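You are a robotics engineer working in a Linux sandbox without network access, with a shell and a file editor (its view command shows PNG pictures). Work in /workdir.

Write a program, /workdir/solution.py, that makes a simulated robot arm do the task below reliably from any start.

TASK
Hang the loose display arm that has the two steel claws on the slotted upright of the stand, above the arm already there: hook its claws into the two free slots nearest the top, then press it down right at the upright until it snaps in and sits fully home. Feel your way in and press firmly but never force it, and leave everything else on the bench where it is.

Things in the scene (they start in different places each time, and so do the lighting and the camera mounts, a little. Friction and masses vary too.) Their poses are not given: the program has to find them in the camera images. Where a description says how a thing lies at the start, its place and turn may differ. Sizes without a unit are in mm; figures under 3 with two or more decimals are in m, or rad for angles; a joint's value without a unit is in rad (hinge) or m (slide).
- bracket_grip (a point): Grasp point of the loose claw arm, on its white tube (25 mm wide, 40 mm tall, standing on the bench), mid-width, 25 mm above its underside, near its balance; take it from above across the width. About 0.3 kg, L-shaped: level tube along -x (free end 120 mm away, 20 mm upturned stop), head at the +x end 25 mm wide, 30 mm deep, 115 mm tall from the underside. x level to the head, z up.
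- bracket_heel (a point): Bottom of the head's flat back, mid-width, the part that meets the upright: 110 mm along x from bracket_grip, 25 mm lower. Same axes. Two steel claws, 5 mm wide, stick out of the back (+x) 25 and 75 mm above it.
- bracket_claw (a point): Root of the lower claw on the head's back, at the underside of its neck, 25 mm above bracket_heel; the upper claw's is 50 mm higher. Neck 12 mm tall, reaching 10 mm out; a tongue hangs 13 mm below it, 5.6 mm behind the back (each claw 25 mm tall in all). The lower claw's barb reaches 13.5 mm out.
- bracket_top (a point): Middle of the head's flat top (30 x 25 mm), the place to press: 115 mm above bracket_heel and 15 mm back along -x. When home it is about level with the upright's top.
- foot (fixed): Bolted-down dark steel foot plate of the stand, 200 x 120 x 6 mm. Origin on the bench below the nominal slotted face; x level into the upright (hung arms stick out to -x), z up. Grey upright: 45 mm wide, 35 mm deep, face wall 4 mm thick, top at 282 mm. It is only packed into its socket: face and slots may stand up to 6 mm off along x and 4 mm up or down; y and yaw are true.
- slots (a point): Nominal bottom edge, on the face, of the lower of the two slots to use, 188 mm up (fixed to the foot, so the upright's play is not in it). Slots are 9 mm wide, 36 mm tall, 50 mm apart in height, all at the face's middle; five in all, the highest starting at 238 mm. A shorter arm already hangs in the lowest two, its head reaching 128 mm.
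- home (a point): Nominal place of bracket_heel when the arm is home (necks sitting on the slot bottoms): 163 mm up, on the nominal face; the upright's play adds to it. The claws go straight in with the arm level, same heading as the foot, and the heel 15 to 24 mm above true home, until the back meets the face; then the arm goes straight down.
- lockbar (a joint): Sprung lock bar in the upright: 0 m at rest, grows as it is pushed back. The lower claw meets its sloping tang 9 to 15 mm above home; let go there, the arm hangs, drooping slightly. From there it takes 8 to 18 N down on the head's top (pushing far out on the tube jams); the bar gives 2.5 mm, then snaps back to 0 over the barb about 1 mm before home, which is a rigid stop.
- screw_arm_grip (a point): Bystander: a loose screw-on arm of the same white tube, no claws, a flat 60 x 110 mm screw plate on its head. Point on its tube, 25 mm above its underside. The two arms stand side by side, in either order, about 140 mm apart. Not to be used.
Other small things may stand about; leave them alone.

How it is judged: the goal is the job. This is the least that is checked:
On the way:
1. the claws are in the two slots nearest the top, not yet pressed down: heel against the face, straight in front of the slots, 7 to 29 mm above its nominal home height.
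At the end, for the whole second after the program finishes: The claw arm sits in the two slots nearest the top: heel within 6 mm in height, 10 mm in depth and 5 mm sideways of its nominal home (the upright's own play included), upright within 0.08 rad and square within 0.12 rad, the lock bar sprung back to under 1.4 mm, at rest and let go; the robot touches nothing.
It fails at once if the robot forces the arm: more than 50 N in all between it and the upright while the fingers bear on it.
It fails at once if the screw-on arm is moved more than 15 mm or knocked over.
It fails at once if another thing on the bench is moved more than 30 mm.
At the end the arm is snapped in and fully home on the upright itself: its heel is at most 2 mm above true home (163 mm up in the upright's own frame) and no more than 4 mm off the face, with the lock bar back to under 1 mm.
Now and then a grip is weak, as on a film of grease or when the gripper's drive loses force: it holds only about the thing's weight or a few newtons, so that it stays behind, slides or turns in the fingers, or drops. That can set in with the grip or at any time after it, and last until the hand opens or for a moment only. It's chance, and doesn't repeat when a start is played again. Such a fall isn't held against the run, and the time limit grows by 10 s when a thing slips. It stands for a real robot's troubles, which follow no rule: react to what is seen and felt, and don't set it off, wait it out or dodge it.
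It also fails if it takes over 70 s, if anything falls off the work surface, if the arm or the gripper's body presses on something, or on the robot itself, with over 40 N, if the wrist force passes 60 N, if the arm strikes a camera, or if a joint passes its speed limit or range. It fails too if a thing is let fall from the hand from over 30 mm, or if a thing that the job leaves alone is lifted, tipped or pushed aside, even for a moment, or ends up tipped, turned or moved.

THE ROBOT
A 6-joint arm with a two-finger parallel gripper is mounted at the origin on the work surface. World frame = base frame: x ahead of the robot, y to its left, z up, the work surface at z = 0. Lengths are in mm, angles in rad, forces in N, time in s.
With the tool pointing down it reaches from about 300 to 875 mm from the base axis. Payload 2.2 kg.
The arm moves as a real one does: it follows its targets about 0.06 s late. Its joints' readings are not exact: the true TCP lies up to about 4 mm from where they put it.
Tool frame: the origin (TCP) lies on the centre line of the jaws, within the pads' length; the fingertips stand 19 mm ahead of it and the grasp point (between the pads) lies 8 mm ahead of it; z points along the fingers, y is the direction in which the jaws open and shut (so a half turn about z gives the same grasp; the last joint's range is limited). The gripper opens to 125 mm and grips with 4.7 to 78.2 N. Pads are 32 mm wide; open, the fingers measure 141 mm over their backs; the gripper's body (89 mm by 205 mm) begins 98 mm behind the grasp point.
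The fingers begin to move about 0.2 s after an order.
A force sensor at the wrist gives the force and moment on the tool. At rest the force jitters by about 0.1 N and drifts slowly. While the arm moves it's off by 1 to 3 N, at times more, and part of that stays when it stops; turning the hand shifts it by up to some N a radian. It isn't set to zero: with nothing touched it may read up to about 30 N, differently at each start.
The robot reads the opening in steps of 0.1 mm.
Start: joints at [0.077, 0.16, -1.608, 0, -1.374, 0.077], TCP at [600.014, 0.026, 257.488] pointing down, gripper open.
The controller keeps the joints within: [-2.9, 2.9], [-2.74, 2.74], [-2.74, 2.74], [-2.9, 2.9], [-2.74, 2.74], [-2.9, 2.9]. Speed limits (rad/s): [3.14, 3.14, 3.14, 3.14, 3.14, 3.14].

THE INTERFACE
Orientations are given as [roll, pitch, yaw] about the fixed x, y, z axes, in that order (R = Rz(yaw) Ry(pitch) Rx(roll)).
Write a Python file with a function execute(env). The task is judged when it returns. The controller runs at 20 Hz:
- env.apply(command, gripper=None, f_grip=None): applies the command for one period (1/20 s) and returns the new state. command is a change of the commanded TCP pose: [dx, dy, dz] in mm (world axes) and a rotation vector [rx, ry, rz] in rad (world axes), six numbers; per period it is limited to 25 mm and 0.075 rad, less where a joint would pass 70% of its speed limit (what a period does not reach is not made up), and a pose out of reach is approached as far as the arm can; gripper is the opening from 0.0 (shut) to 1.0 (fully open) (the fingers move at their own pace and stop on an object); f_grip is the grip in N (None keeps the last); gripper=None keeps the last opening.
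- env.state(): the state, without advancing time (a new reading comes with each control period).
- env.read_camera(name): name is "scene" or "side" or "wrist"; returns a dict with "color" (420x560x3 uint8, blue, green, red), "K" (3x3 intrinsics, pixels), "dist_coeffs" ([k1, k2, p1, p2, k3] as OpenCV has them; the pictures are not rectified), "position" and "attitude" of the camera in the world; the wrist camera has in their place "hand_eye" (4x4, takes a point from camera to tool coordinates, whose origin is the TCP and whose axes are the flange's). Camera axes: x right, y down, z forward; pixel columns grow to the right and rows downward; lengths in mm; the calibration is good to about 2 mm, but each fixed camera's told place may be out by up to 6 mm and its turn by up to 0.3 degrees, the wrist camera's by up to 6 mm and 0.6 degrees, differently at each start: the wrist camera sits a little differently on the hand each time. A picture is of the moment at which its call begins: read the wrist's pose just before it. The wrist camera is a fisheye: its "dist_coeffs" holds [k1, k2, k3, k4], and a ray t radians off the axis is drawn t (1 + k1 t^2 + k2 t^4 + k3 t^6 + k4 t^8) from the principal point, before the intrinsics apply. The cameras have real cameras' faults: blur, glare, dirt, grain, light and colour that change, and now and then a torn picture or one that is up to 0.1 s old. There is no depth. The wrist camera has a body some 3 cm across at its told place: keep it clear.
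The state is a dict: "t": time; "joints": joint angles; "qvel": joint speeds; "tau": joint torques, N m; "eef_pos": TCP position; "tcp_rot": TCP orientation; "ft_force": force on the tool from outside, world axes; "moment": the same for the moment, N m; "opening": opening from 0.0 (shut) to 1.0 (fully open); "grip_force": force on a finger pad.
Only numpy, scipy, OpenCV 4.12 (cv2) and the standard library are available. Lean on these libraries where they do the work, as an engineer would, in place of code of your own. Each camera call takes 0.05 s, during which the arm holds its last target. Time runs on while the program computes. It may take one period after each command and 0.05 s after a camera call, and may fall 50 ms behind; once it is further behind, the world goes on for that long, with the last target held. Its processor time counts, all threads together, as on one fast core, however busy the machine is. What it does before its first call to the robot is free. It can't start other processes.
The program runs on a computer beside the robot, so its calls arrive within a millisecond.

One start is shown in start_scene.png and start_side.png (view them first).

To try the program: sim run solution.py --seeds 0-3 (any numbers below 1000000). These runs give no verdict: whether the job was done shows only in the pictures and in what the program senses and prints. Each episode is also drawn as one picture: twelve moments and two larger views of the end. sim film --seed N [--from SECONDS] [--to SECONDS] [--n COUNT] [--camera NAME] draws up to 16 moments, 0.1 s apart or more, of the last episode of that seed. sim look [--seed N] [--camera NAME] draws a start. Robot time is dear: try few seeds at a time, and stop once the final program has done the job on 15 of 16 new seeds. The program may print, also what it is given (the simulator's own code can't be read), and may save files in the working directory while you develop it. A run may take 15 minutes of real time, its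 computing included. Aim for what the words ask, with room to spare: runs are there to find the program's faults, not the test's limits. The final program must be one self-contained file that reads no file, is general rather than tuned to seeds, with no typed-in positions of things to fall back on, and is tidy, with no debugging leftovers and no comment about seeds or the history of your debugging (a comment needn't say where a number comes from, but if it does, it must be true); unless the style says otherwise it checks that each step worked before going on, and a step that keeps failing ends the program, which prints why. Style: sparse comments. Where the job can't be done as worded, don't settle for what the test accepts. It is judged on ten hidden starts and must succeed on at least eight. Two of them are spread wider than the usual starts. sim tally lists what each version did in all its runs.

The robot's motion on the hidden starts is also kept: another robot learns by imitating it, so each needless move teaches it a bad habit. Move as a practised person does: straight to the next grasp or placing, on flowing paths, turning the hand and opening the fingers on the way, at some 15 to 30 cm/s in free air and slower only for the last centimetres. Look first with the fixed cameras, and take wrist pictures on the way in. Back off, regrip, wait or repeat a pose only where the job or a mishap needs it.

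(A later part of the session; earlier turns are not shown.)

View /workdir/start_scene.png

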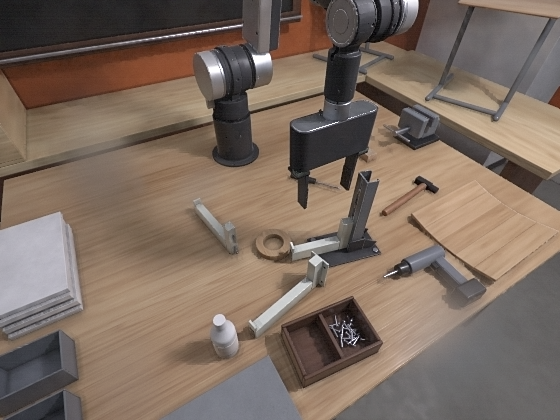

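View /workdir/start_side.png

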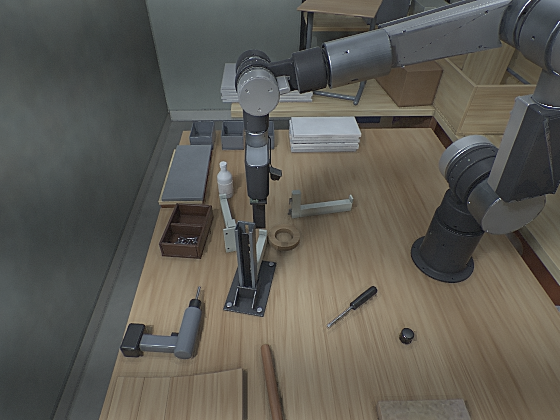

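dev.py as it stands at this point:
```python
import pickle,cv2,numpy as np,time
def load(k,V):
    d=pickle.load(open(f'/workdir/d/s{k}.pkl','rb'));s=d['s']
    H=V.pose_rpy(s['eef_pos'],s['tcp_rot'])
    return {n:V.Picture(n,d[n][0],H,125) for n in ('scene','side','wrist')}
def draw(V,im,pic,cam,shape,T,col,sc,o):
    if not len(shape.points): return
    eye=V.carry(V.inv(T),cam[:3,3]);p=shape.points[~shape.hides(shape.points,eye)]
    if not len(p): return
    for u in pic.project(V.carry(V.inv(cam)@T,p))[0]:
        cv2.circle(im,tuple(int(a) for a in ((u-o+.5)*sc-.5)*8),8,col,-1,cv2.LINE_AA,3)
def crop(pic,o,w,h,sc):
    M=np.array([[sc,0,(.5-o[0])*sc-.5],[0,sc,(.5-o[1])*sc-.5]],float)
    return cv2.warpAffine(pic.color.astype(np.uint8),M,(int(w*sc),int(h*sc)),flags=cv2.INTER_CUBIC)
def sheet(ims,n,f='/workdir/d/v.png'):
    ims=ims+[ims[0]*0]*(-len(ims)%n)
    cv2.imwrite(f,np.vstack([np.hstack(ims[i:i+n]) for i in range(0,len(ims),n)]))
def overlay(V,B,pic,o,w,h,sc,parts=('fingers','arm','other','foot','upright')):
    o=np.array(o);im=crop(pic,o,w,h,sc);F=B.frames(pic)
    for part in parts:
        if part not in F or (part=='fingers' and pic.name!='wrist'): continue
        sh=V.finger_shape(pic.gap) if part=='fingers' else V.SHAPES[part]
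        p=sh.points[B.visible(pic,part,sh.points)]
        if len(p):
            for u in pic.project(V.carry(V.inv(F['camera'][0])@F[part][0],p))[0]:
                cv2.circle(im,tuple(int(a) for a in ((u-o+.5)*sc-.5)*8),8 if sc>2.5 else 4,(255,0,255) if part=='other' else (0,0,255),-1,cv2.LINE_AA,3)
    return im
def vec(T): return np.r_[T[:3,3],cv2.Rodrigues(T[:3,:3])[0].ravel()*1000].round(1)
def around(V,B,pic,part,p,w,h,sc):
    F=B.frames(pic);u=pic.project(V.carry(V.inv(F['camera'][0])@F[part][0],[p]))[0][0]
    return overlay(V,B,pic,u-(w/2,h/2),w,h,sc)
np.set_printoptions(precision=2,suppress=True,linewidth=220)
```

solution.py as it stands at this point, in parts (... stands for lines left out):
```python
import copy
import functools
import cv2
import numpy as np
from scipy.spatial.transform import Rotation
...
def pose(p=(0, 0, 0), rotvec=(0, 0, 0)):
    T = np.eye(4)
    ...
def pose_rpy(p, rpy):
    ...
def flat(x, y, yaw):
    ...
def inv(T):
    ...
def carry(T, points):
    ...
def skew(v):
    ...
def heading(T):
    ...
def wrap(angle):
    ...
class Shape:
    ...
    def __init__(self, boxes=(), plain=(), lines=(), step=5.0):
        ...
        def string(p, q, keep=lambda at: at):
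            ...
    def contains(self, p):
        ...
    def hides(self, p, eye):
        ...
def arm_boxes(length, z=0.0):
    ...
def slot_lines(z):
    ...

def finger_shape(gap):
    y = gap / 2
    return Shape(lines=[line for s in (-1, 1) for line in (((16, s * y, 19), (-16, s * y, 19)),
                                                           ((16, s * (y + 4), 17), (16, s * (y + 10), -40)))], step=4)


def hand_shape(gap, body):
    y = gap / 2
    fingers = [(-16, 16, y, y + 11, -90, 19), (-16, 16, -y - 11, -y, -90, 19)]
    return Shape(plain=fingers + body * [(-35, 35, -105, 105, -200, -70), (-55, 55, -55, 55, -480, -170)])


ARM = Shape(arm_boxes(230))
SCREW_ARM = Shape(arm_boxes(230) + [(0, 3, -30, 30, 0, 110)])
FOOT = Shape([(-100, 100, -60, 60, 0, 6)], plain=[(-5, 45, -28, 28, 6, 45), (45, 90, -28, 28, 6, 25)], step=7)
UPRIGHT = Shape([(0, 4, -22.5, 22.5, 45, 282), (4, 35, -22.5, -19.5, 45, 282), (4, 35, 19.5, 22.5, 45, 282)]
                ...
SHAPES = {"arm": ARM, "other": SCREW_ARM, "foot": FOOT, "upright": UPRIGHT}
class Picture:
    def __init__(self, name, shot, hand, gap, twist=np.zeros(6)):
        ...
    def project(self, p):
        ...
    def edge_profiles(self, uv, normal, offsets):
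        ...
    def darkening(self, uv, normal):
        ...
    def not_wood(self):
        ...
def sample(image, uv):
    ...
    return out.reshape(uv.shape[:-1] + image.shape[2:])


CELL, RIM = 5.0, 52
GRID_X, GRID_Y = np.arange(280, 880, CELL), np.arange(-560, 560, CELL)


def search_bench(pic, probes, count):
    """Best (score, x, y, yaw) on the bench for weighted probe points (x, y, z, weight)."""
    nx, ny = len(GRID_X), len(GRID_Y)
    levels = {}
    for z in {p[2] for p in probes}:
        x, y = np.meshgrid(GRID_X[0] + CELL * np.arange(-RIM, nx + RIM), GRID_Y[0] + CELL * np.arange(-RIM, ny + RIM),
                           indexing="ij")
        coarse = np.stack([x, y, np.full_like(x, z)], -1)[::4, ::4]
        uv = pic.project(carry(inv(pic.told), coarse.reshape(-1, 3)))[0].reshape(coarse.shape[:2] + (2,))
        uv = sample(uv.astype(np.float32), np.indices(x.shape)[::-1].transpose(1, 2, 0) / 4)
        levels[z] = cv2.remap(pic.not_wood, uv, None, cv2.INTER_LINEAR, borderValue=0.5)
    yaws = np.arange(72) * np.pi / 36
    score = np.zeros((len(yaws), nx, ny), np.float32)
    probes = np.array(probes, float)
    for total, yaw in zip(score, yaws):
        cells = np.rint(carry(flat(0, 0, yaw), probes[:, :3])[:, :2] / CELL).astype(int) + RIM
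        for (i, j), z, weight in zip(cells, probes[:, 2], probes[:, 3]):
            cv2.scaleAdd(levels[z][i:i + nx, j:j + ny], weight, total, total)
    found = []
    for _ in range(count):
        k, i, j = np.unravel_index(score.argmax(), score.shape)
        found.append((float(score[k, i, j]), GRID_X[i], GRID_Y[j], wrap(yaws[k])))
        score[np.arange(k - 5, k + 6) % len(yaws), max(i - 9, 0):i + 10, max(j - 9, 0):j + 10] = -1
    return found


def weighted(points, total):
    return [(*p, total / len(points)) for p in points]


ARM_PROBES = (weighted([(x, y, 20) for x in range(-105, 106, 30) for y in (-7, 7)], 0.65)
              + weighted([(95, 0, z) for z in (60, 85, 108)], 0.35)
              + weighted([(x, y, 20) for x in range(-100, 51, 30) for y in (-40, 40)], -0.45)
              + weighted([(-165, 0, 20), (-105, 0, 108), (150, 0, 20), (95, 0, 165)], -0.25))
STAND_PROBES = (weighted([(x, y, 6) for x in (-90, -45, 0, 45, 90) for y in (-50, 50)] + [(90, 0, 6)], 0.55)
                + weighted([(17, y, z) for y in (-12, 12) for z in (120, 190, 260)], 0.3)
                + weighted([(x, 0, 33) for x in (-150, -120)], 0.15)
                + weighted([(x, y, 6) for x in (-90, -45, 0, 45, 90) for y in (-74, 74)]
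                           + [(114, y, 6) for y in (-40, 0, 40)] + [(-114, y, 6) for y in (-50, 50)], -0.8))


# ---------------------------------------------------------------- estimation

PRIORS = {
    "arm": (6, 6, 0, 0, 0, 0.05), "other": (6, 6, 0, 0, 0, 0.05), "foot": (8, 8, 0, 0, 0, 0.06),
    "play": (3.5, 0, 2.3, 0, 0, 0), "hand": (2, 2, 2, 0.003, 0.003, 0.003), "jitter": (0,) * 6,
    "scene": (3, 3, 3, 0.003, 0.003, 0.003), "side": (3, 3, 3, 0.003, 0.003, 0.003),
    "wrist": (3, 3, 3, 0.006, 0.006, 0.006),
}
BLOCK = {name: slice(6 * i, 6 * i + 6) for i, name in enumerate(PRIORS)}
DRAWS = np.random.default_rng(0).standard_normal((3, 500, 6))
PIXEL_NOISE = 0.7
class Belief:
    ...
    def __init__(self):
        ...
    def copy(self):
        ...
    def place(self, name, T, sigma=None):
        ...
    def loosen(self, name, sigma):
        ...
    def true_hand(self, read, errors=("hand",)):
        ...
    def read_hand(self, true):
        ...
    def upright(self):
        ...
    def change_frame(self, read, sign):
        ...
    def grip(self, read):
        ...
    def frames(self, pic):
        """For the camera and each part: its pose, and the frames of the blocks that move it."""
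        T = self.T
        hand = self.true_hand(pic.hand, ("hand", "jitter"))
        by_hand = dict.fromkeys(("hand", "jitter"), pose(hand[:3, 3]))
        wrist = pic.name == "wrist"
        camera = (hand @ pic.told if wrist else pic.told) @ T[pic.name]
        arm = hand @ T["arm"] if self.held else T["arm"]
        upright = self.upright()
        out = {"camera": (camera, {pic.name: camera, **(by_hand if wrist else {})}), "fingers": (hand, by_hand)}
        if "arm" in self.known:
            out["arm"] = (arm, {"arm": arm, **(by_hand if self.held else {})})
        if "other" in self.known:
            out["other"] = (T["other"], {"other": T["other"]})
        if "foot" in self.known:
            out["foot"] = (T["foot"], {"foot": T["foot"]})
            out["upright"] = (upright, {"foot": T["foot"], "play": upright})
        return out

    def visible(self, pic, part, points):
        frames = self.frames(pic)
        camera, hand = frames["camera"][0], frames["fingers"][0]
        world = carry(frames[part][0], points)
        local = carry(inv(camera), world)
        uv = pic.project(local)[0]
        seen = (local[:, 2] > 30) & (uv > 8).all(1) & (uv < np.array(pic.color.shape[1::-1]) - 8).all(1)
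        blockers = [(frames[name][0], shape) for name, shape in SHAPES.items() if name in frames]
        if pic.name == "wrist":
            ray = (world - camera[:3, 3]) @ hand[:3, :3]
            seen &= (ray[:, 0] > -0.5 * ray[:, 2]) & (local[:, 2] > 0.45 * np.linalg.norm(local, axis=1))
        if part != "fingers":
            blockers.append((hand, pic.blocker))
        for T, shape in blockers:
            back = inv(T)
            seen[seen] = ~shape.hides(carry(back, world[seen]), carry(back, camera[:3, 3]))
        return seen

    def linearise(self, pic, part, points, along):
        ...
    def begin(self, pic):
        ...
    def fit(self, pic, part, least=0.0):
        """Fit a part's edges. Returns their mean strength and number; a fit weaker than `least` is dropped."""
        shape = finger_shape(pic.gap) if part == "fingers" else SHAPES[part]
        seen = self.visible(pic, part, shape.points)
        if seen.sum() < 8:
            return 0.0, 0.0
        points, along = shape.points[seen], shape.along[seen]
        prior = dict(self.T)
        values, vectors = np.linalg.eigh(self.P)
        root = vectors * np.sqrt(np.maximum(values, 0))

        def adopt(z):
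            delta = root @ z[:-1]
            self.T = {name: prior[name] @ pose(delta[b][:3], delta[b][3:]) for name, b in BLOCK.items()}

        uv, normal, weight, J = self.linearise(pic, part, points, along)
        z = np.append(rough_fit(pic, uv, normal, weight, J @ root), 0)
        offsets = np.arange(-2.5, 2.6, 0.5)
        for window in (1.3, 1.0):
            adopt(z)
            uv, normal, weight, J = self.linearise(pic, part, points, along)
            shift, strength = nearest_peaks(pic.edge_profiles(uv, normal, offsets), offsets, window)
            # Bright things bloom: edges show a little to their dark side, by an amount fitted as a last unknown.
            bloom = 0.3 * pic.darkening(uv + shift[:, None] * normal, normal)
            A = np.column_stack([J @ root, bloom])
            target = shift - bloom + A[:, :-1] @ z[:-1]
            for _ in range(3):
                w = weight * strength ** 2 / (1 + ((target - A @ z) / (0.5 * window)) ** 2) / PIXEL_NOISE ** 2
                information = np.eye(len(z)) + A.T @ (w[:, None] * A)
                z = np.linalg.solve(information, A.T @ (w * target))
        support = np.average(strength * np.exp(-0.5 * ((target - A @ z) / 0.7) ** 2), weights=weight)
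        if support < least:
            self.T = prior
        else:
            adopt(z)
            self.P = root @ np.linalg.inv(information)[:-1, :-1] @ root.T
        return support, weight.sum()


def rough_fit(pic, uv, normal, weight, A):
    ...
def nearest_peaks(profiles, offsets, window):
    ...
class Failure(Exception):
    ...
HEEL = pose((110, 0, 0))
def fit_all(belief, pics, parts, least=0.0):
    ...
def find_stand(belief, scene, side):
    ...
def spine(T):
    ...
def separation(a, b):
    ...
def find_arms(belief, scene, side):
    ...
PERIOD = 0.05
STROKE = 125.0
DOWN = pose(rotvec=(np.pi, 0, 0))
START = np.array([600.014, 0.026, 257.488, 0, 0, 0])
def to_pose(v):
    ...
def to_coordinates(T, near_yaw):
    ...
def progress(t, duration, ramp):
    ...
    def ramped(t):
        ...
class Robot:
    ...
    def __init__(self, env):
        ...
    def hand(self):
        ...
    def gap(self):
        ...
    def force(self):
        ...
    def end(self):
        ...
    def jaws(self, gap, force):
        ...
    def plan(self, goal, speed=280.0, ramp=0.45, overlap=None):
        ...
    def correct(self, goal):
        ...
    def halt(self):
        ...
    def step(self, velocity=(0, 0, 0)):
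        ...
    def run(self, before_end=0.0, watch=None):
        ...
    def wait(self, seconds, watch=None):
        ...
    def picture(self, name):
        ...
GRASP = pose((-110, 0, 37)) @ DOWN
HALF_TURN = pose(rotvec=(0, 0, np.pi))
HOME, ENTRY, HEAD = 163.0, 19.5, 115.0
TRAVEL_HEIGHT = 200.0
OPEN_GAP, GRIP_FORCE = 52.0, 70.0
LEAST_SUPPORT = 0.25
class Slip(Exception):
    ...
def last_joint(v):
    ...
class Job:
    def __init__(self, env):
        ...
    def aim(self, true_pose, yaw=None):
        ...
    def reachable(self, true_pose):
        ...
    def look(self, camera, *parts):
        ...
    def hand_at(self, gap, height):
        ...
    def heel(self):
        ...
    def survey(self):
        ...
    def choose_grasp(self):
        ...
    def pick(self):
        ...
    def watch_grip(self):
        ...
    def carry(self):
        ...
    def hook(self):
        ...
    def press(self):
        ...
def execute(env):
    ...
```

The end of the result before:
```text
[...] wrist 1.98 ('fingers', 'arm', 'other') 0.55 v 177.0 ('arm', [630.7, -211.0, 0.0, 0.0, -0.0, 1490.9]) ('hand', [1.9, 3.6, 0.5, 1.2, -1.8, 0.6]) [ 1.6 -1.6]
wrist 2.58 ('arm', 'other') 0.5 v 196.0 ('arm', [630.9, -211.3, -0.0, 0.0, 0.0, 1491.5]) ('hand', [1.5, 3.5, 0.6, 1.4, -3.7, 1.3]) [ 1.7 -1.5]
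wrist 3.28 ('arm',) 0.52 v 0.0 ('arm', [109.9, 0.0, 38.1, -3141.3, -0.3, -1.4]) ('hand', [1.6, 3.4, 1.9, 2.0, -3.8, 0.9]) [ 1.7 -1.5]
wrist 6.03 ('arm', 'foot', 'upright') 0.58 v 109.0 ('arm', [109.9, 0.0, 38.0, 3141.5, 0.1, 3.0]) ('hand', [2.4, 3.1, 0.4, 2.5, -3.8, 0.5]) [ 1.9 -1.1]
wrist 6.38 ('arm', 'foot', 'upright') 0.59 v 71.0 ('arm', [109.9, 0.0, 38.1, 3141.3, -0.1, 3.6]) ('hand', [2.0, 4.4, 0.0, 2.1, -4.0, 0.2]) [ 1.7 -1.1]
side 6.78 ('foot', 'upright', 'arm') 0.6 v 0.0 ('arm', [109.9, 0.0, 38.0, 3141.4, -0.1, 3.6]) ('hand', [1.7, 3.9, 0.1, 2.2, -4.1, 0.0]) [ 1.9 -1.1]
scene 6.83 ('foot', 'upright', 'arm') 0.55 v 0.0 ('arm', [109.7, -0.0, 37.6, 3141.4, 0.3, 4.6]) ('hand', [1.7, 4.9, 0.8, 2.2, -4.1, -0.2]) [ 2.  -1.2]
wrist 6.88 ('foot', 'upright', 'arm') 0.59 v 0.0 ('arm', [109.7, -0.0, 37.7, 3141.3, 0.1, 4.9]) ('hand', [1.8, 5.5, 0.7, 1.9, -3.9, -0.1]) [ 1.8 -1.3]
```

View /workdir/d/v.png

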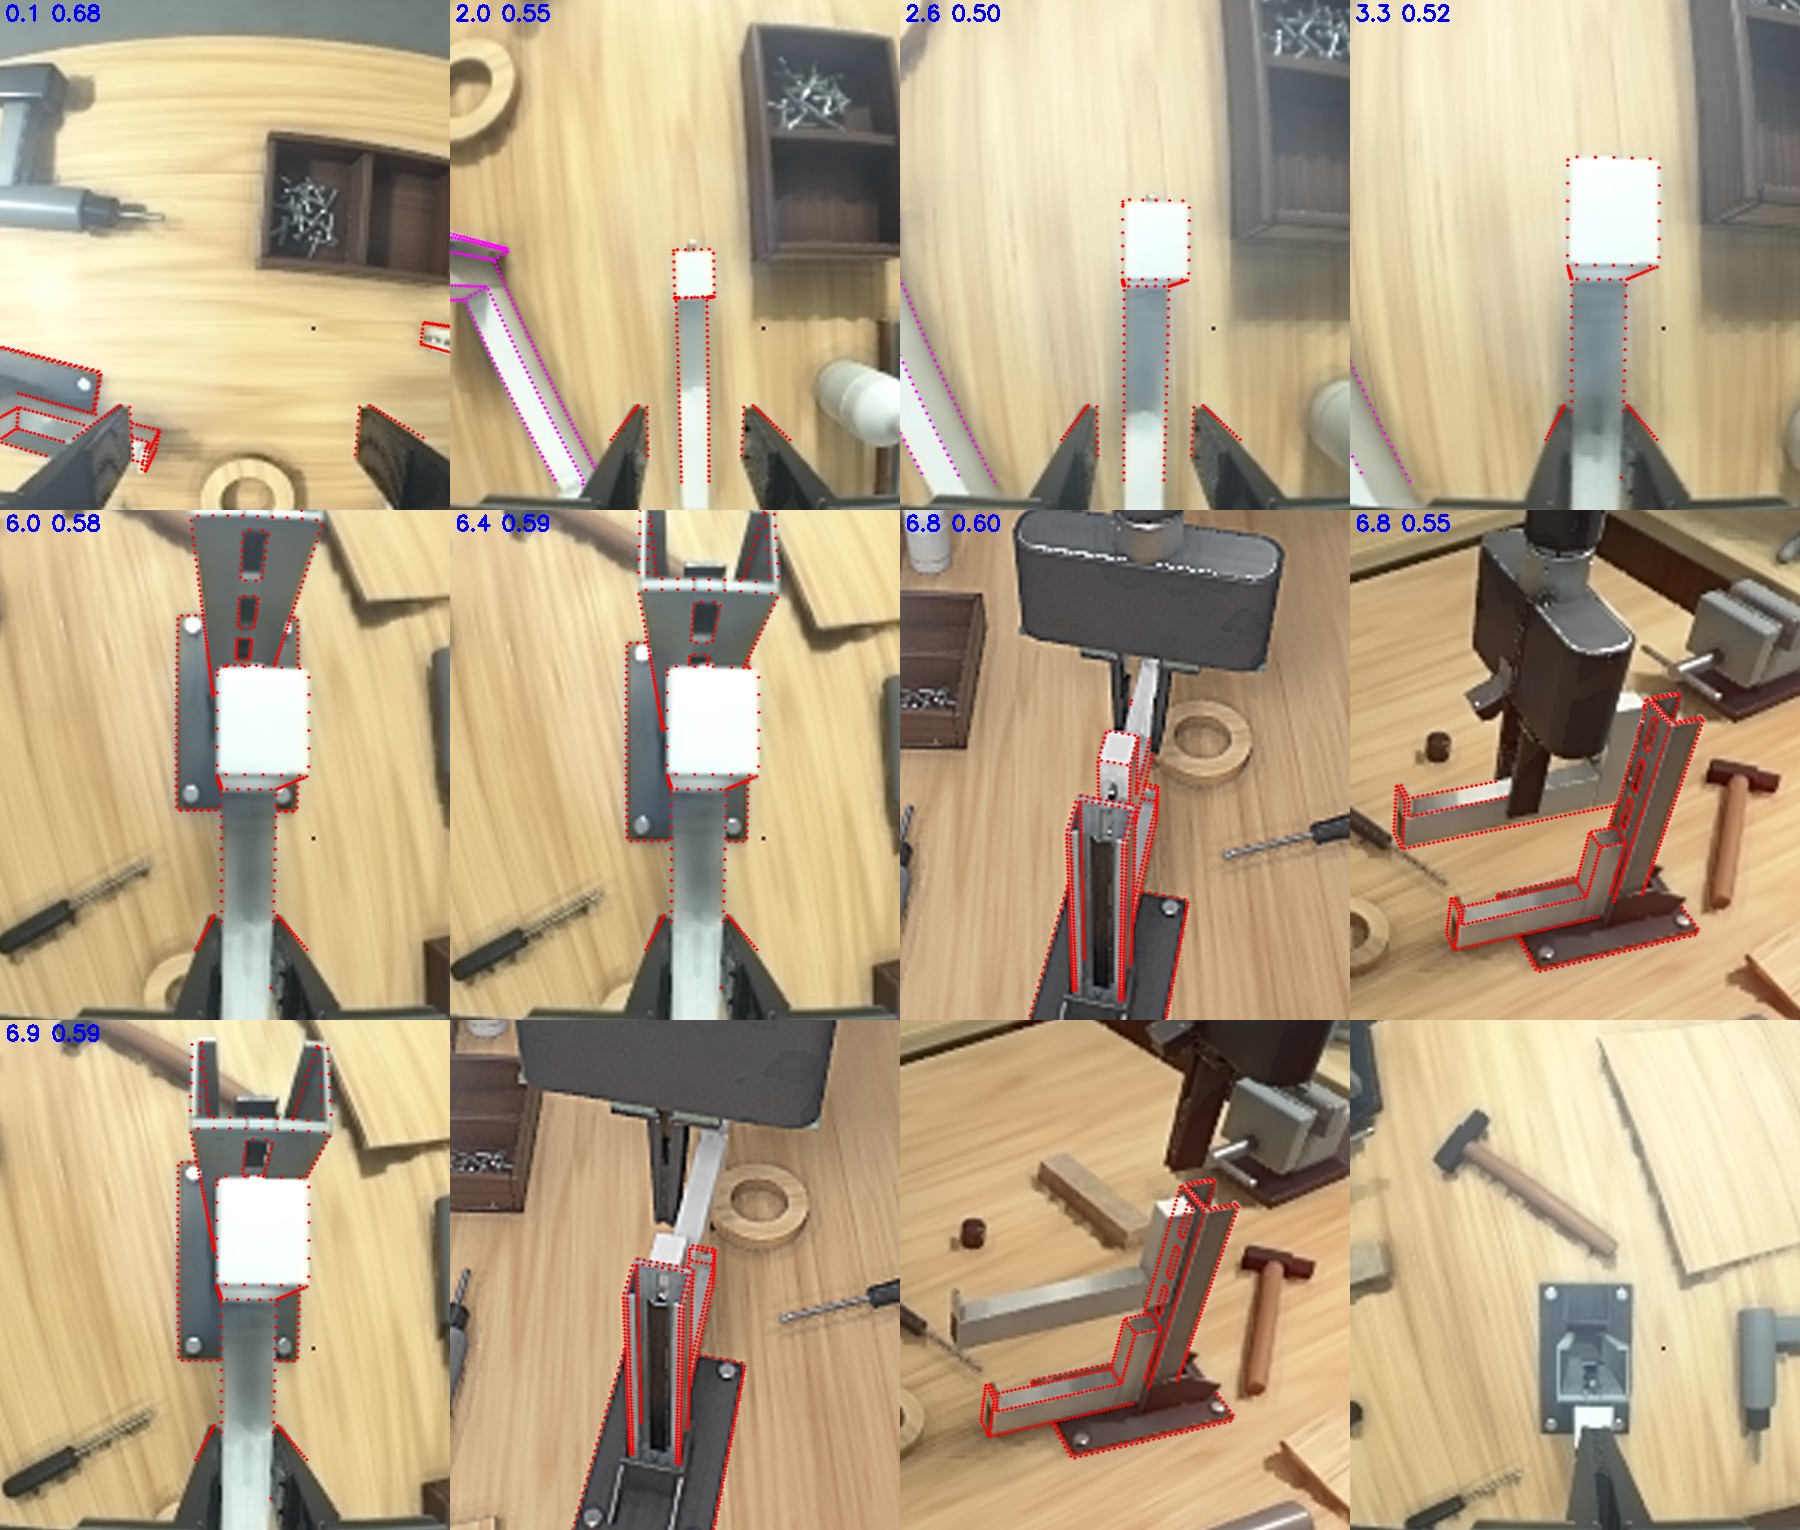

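```bash
cd /workdir; cat > t7.py <<'E'
import solution as V
from dev import *
Bs=pickle.load(open('d/B.pkl','rb'))
pr=V.weighted([(0,0,z) for z in (20,50,80,110,140)]+[(x,y,60) for x,y in((20,0),(-20,0),(0,20),(0,-20))],1)+V.weighted([(60*np.cos(a),60*np.sin(a),60) for a in np.arange(8)*np.pi/4],-.8)
for k in range(24):
    P=load(k,V);B=Bs[k];c=[c for c in V.search_bench(P['scene'],pr,60) if c[2]<-200 and 500<c[1]<800][0]
    G=V.inv(B.T['arm']@V.pose((-110,0,0)));o=V.carry(G@B.T['other'],V.SHAPES['other'].points)
    m=np.abs(o[:,0])<25;hi=o[o[:,2]>100];hi=hi[np.abs(hi[:,0])<50]
    print(k,np.round(c[:3],2),'bottle rel',V.carry(G,[c[1],c[2],0])[:2].round(),'other at fingers',np.abs(o[m,1]).min().round() if m.any() else None,'head',np.abs(hi[:,1]).min().round() if len(hi) else None)
L=pickle.load(open('d/r2.pkl','rb'));t=np.array([s[2]['t'] for s in L['steps']]);p=np.array([s[2]['eef_pos'] for s in L['steps']])
print((np.linalg.norm(np.diff(p,axis=0),axis=1)/np.diff(t)).round().astype(int))
E
python3 t7.py
```

```text
0 [   0.93  750.   -325.  ] bottle rel [-202.   51.] other at fingers 147.0 head 209.0
1 [   1.  750. -380.] bottle rel [170. 121.] other at fingers 73.0 head 73.0
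2 [   0.94  755.   -340.  ] bottle rel [ -10. -134.] other at fingers 127.0 head None
3 [   1.  640. -455.] bottle rel [-27.  97.] other at fingers None head None
4 [   1.  730. -400.] bottle rel [ -13. -317.] other at fingers 110.0 head None
5 [   1.  725. -385.] bottle rel [  85. -288.] other at fingers None head None
6 [   1.  735. -350.] bottle rel [-61. 198.] other at fingers 107.0 head 105.0
7 [   1.  725. -315.] bottle rel [-209.  -23.] other at fingers None head None
8 [   0.78  760.   -355.  ] bottle rel [  51. -200.] other at fingers 112.0 head 140.0
9 [   0.81  730.   -335.  ] bottle rel [ -11. -200.] other at fingers None head 99.0
10 [   1.  755. -350.] bottle rel [-267. -119.] other at fingers 149.0 head 140.0
11 [   0.99  750.   -395.  ] bottle rel [-364.   -5.] other at fingers None head None
12 [   1.  745. -330.] bottle rel [-179.   77.] other at fingers 186.0 head None
13 [   1.  740. -375.] bottle rel [  20. -163.] other at fingers 123.0 head None
14 [   1.  755. -365.] bottle rel [  4. 231.] other at fingers 65.0 head 60.0
15 [   1.  780. -380.] bottle rel [396. -57.] other at fingers None head None
16 [   0.93  735.   -340.  ] bottle rel [-54. 223.] other at fingers 120.0 head None
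17 [   0.93  760.   -330.  ] bottle rel [-156. -276.] other at fingers 43.0 head 271.0
18 [   1.  750. -380.] bottle rel [-182. -238.] other at fingers 142.0 head 208.0
19 [   0.87  585.   -335.  ] bottle rel [79.  6.] other at fingers None head None
20 [   1.  780. -415.] bottle rel [-189.   41.] other at fingers None head None
21 [   1.  750. -335.] bottle rel [  92. -124.] other at fingers 146.0 head 146.0
22 [   0.98  750.   -380.  ] bottle rel [ 139. -289.] other at fingers 151.0 head None
23 [   1.  740. -335.] bottle rel [-157.  221.] other at fingers 128.0 head None
[  0   3  36  83 124 173 223 259 282 291 286 281 280 279 279 280 279 279 279 279 279 279 279 279 277 265 239 207 184 140  71 141 207 246 223 200 194 197 200 200 171  72 134 151 160 100  35  23  20   4  13   7  12   3
   0   4  25  66 118 174 222 254 266 265 259 252 249 249 249 247 233 204 163 148 172 227 270 282 292 289 281 280 281 281 280 279 279 280 280 280 280 280 280 280 280 280 280 280 280 280 280 278 268 247 218 182 147  83
  17  90  82  83  91  61  11  50  26  16   5   9   2   2  10   5   9  13  13  17  19  19  18  17  16  15  15  15  14  13  14  14  13  13  14  14  14  14  14  14  14  14  14  14  14  14  14   2   2   1   3   2   1   1
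   5   9  10   9   9  10  10  11  15  17  16  15  14  13  12  10  11  11  11  10  10   7   3   4   7   7   6   6   6   5   5   4   5   4   3   1   1  16  22   4   5  10  47 100 186 246 267 269 266 269 278 279 252 222
 204 196 184 157 117  68  26   8   8   6   2   7   2  13  17  19  17  15  14  15  18  19  19  18  17  11   1   7  28  30  18  14  17  30  18   5   1   1   1   1   1   2   2   1   1   1   1   0   0   3   9  55 130 191
 193 158 107  52  10]
```

```bash
cd /workdir; python3 - <<'E'
s=open('vis.py').read()
s=s.replace('''def hand_shape(''','''def bottle_shape(eye):
    """The bottle's cap and its outline as seen from `eye`."""
    def ring(radius, z, angles):
        angles = np.arctan2(eye[1], eye[0]) + np.array(angles)
        return np.column_stack([radius * np.cos(angles), radius * np.sin(angles), np.full(len(angles), z)])

    sides = (-np.pi / 2, np.pi / 2)
    lines = list(zip(ring(30, 3, sides), ring(30, 95, sides)))
    for arc in (ring(13.5, 150, np.linspace(0, 2 * np.pi, 11)), ring(30, 1, np.linspace(*sides, 9))):
        lines += zip(arc, arc[1:])
    return Shape(lines=lines)


def hand_shape(''')
s=s.replace('''    "play": (3.5''','''    "bottle": (8, 8, 0, 0, 0, 0), "play": (3.5''').replace(''' "jitter": (0,) * 6,\n''','\n').replace('''0.006, 0.006, 0.006),\n''','''0.006, 0.006, 0.006), "jitter": (0,) * 6,\n''')
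s=s.replace('''        if "other" in self.known:
            out["other"] = (T["other"], {"other": T["other"]})
        if "foot" in self.known:
            out["foot"] = (T["foot"], {"foot": T["foot"]})
''','''        for name in self.known & {"other", "bottle", "foot"}:
            out[name] = (T[name], {name: T[name]})
        if "foot" in self.known:
''')
s=s.replace('''    def visible(self''','''    def shape(self, pic, part):
        if part == "bottle":
            return bottle_shape(pic.told[:3, 3] - self.T["bottle"][:3, 3])
        return finger_shape(pic.gap) if part == "fingers" else SHAPES[part]

    def visible(self''').replace('''shape = finger_shape(pic.gap) if part == "fingers" else SHAPES[part]''','shape = self.shape(pic, part)')
s=s.replace('''STAND_PROBES =''','''BOTTLE_PROBES = (weighted([(0, 0, z) for z in (20, 60, 110, 145)]
                          + [(20 * np.cos(a), 20 * np.sin(a), 60) for a in np.arange(4) * np.pi / 2], 1.0)
                 + weighted([(65 * np.cos(a), 65 * np.sin(a), 60) for a in np.arange(8) * np.pi / 4], -0.4))
STAND_PROBES =''')
s=s.replace("def search_bench(pic, probes, count):",'def search_bench(pic, probes, count, turns=72):').replace("np.arange(72) * np.pi / 36","np.arange(turns) * 2 * np.pi / turns")
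s=s.replace("    found = []\n    for _ in range(count)","    if near is not None:\n        score[:, np.hypot(GRID_X[:, None] - near[0], GRID_Y - near[1]) > 190] = -1\n    found = []\n    for _ in range(count)").replace("turns=72)","turns=72, near=None)")
s+='''

def find_bottle(belief, scene, side):
    """The bottle is the one thing about that is tall enough to meet the gripper's body at the grasp."""
    trials = []
    for score, x, y, _ in search_bench(scene, BOTTLE_PROBES, 6, turns=1, near=carry(belief.T["arm"], (-110, 0, 0))):
        trial = belief.copy()
        trial.place("bottle", flat(x, y, 0))
        trials.append((fit_all(trial, (scene, side), ("bottle",)), score, trial))
    print([(round(float(t[0]), 2), round(t[1], 2), t[2].T["bottle"][:2, 3].round().tolist()) for t in sorted(trials, key=lambda t: -t[0])[:3]])
    support, _, best = max(trials, key=lambda t: t[0])
    return best if support > 0.36 else belief
'''
open('vis.py','w').write(s)
d=open('dev.py').read()
d=d.replace("sh=V.finger_shape(pic.gap) if part=='fingers' else V.SHAPES[part]","sh=B.shape(pic,part)")
open('dev.py','w').write(d)
E
cat > t8.py <<'E'
import vis as V
from dev import *
ims=[]
for k in range(24):
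    P=load(k,V);B=V.find_arms(V.find_stand(V.Belief(),P['scene'],P['side']),P['scene'],P['side']);t=time.time();print(k,end=' ')
    B=V.find_bottle(B,P['scene'],P['side'])
    if 'bottle' in B.known:
        for n in('scene','side'):
            F=B.frames(P[n]);u=P[n].project(V.carry(V.inv(F['camera'][0])@B.T['bottle'],[(0,0,75)]))[0][0]
            ims.append(overlay(V,B,P[n],u-(25,35),50,70,5,('bottle',)))
print(time.time()-t);sheet(ims,8)
E
python3 t8.py
```

View /workdir/d/v.png

```text
0 [(0.25, 0.69, [463.0, -420.0]), (0.24, 0.56, [576.0, -388.0]), (0.24, 0.57, [443.0, -361.0])]
1 [(0.27, 0.73, [607.0, -343.0]), (0.21, 0.73, [736.0, -376.0]), (0.2, 0.57, [554.0, -191.0])]
2 [(0.42, 0.95, [767.0, -340.0]), (0.29, 0.71, [470.0, -206.0]), (0.19, 0.81, [650.0, -236.0])]
3 [(0.39, 1.0, [647.0, -458.0]), (0.32, 0.74, [578.0, -368.0]), (0.31, 0.78, [642.0, -374.0])]
4 [(0.27, 0.45, [428.0, -473.0]), (0.26, 0.68, [421.0, -338.0]), (0.26, 0.39, [431.0, -402.0])]
5 [(0.26, 0.5, [554.0, -155.0]), (0.25, 0.76, [416.0, -370.0]), (0.24, 0.44, [415.0, -263.0])]
6 [(0.22, 0.79, [715.0, -349.0]), (0.21, 0.44, [520.0, -331.0]), (0.18, 0.43, [442.0, -304.0])]
7 [(0.27, 0.67, [701.0, -311.0]), (0.21, 0.9, [406.0, -306.0]), (0.21, 0.77, [490.0, -420.0])]
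8 [(0.23, 0.41, [474.0, -225.0]), (0.23, 0.55, [745.0, -355.0]), (0.21, 0.41, [586.0, -263.0])]
9 [(0.25, 0.42, [515.0, -339.0]), (0.21, 0.44, [362.0, -270.0]), (0.21, 0.52, [424.0, -283.0])]
10 [(0.36, 0.83, [606.0, -199.0]), (0.26, 0.76, [619.0, -355.0]), (0.23, 0.6, [554.0, -343.0])]
11 [(0.19, 0.36, [274.0, -304.0]), (0.18, 0.76, [417.0, -324.0]), (0.18, 0.31, [523.0, -338.0])]
12 [(0.49, 0.98, [750.0, -325.0]), (0.27, 0.81, [648.0, -300.0]), (0.24, 0.87, [680.0, -417.0])]
13 [(0.4, 1.0, [750.0, -375.0]), (0.26, 0.67, [621.0, -244.0]), (0.22, 0.58, [560.0, -387.0])]
14 [(0.38, 0.85, [639.0, -254.0]), (0.32, 0.59, [623.0, -183.0]), (0.29, 0.62, [599.0, -239.0])]
15 [(0.21, 0.47, [532.0, -349.0]), (0.2, 0.82, [477.0, -359.0]), (0.2, 0.78, [369.0, -365.0])]
16 [(0.29, 0.5, [665.0, -390.0]), (0.28, 0.83, [612.0, -229.0]), (0.27, 0.51, [620.0, -285.0])]
17 [(0.25, 0.63, [558.0, -464.0]), (0.23, 0.76, [439.0, -370.0]), (0.22, 0.5, [536.0, -334.0])]
18 [(0.24, 0.63, [447.0, -259.0]), (0.22, 0.53, [602.0, -356.0]), (0.2, 0.56, [517.0, -400.0])]
19 [(0.33, 0.46, [650.0, -323.0]), (0.3, 0.57, [654.0, -252.0]), (0.26, 0.8, [707.0, -348.0])]
20 [(0.44, 0.99, [768.0, -414.0]), (0.29, 0.69, [551.0, -290.0]), (0.27, 0.65, [440.0, -256.0])]
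21 [(0.44, 0.95, [758.0, -335.0]), (0.26, 0.94, [644.0, -271.0]), (0.24, 0.82, [480.0, -267.0])]
22 [(0.33, 0.87, [587.0, -246.0]), (0.22, 0.85, [527.0, -231.0]), (0.16, 0.52, [573.0, -360.0])]
23 [(0.28, 0.93, [612.0, -292.0]), (0.28, 0.72, [561.0, -274.0]), (0.23, 0.71, [395.0, -304.0])]
0.06274771690368652
```

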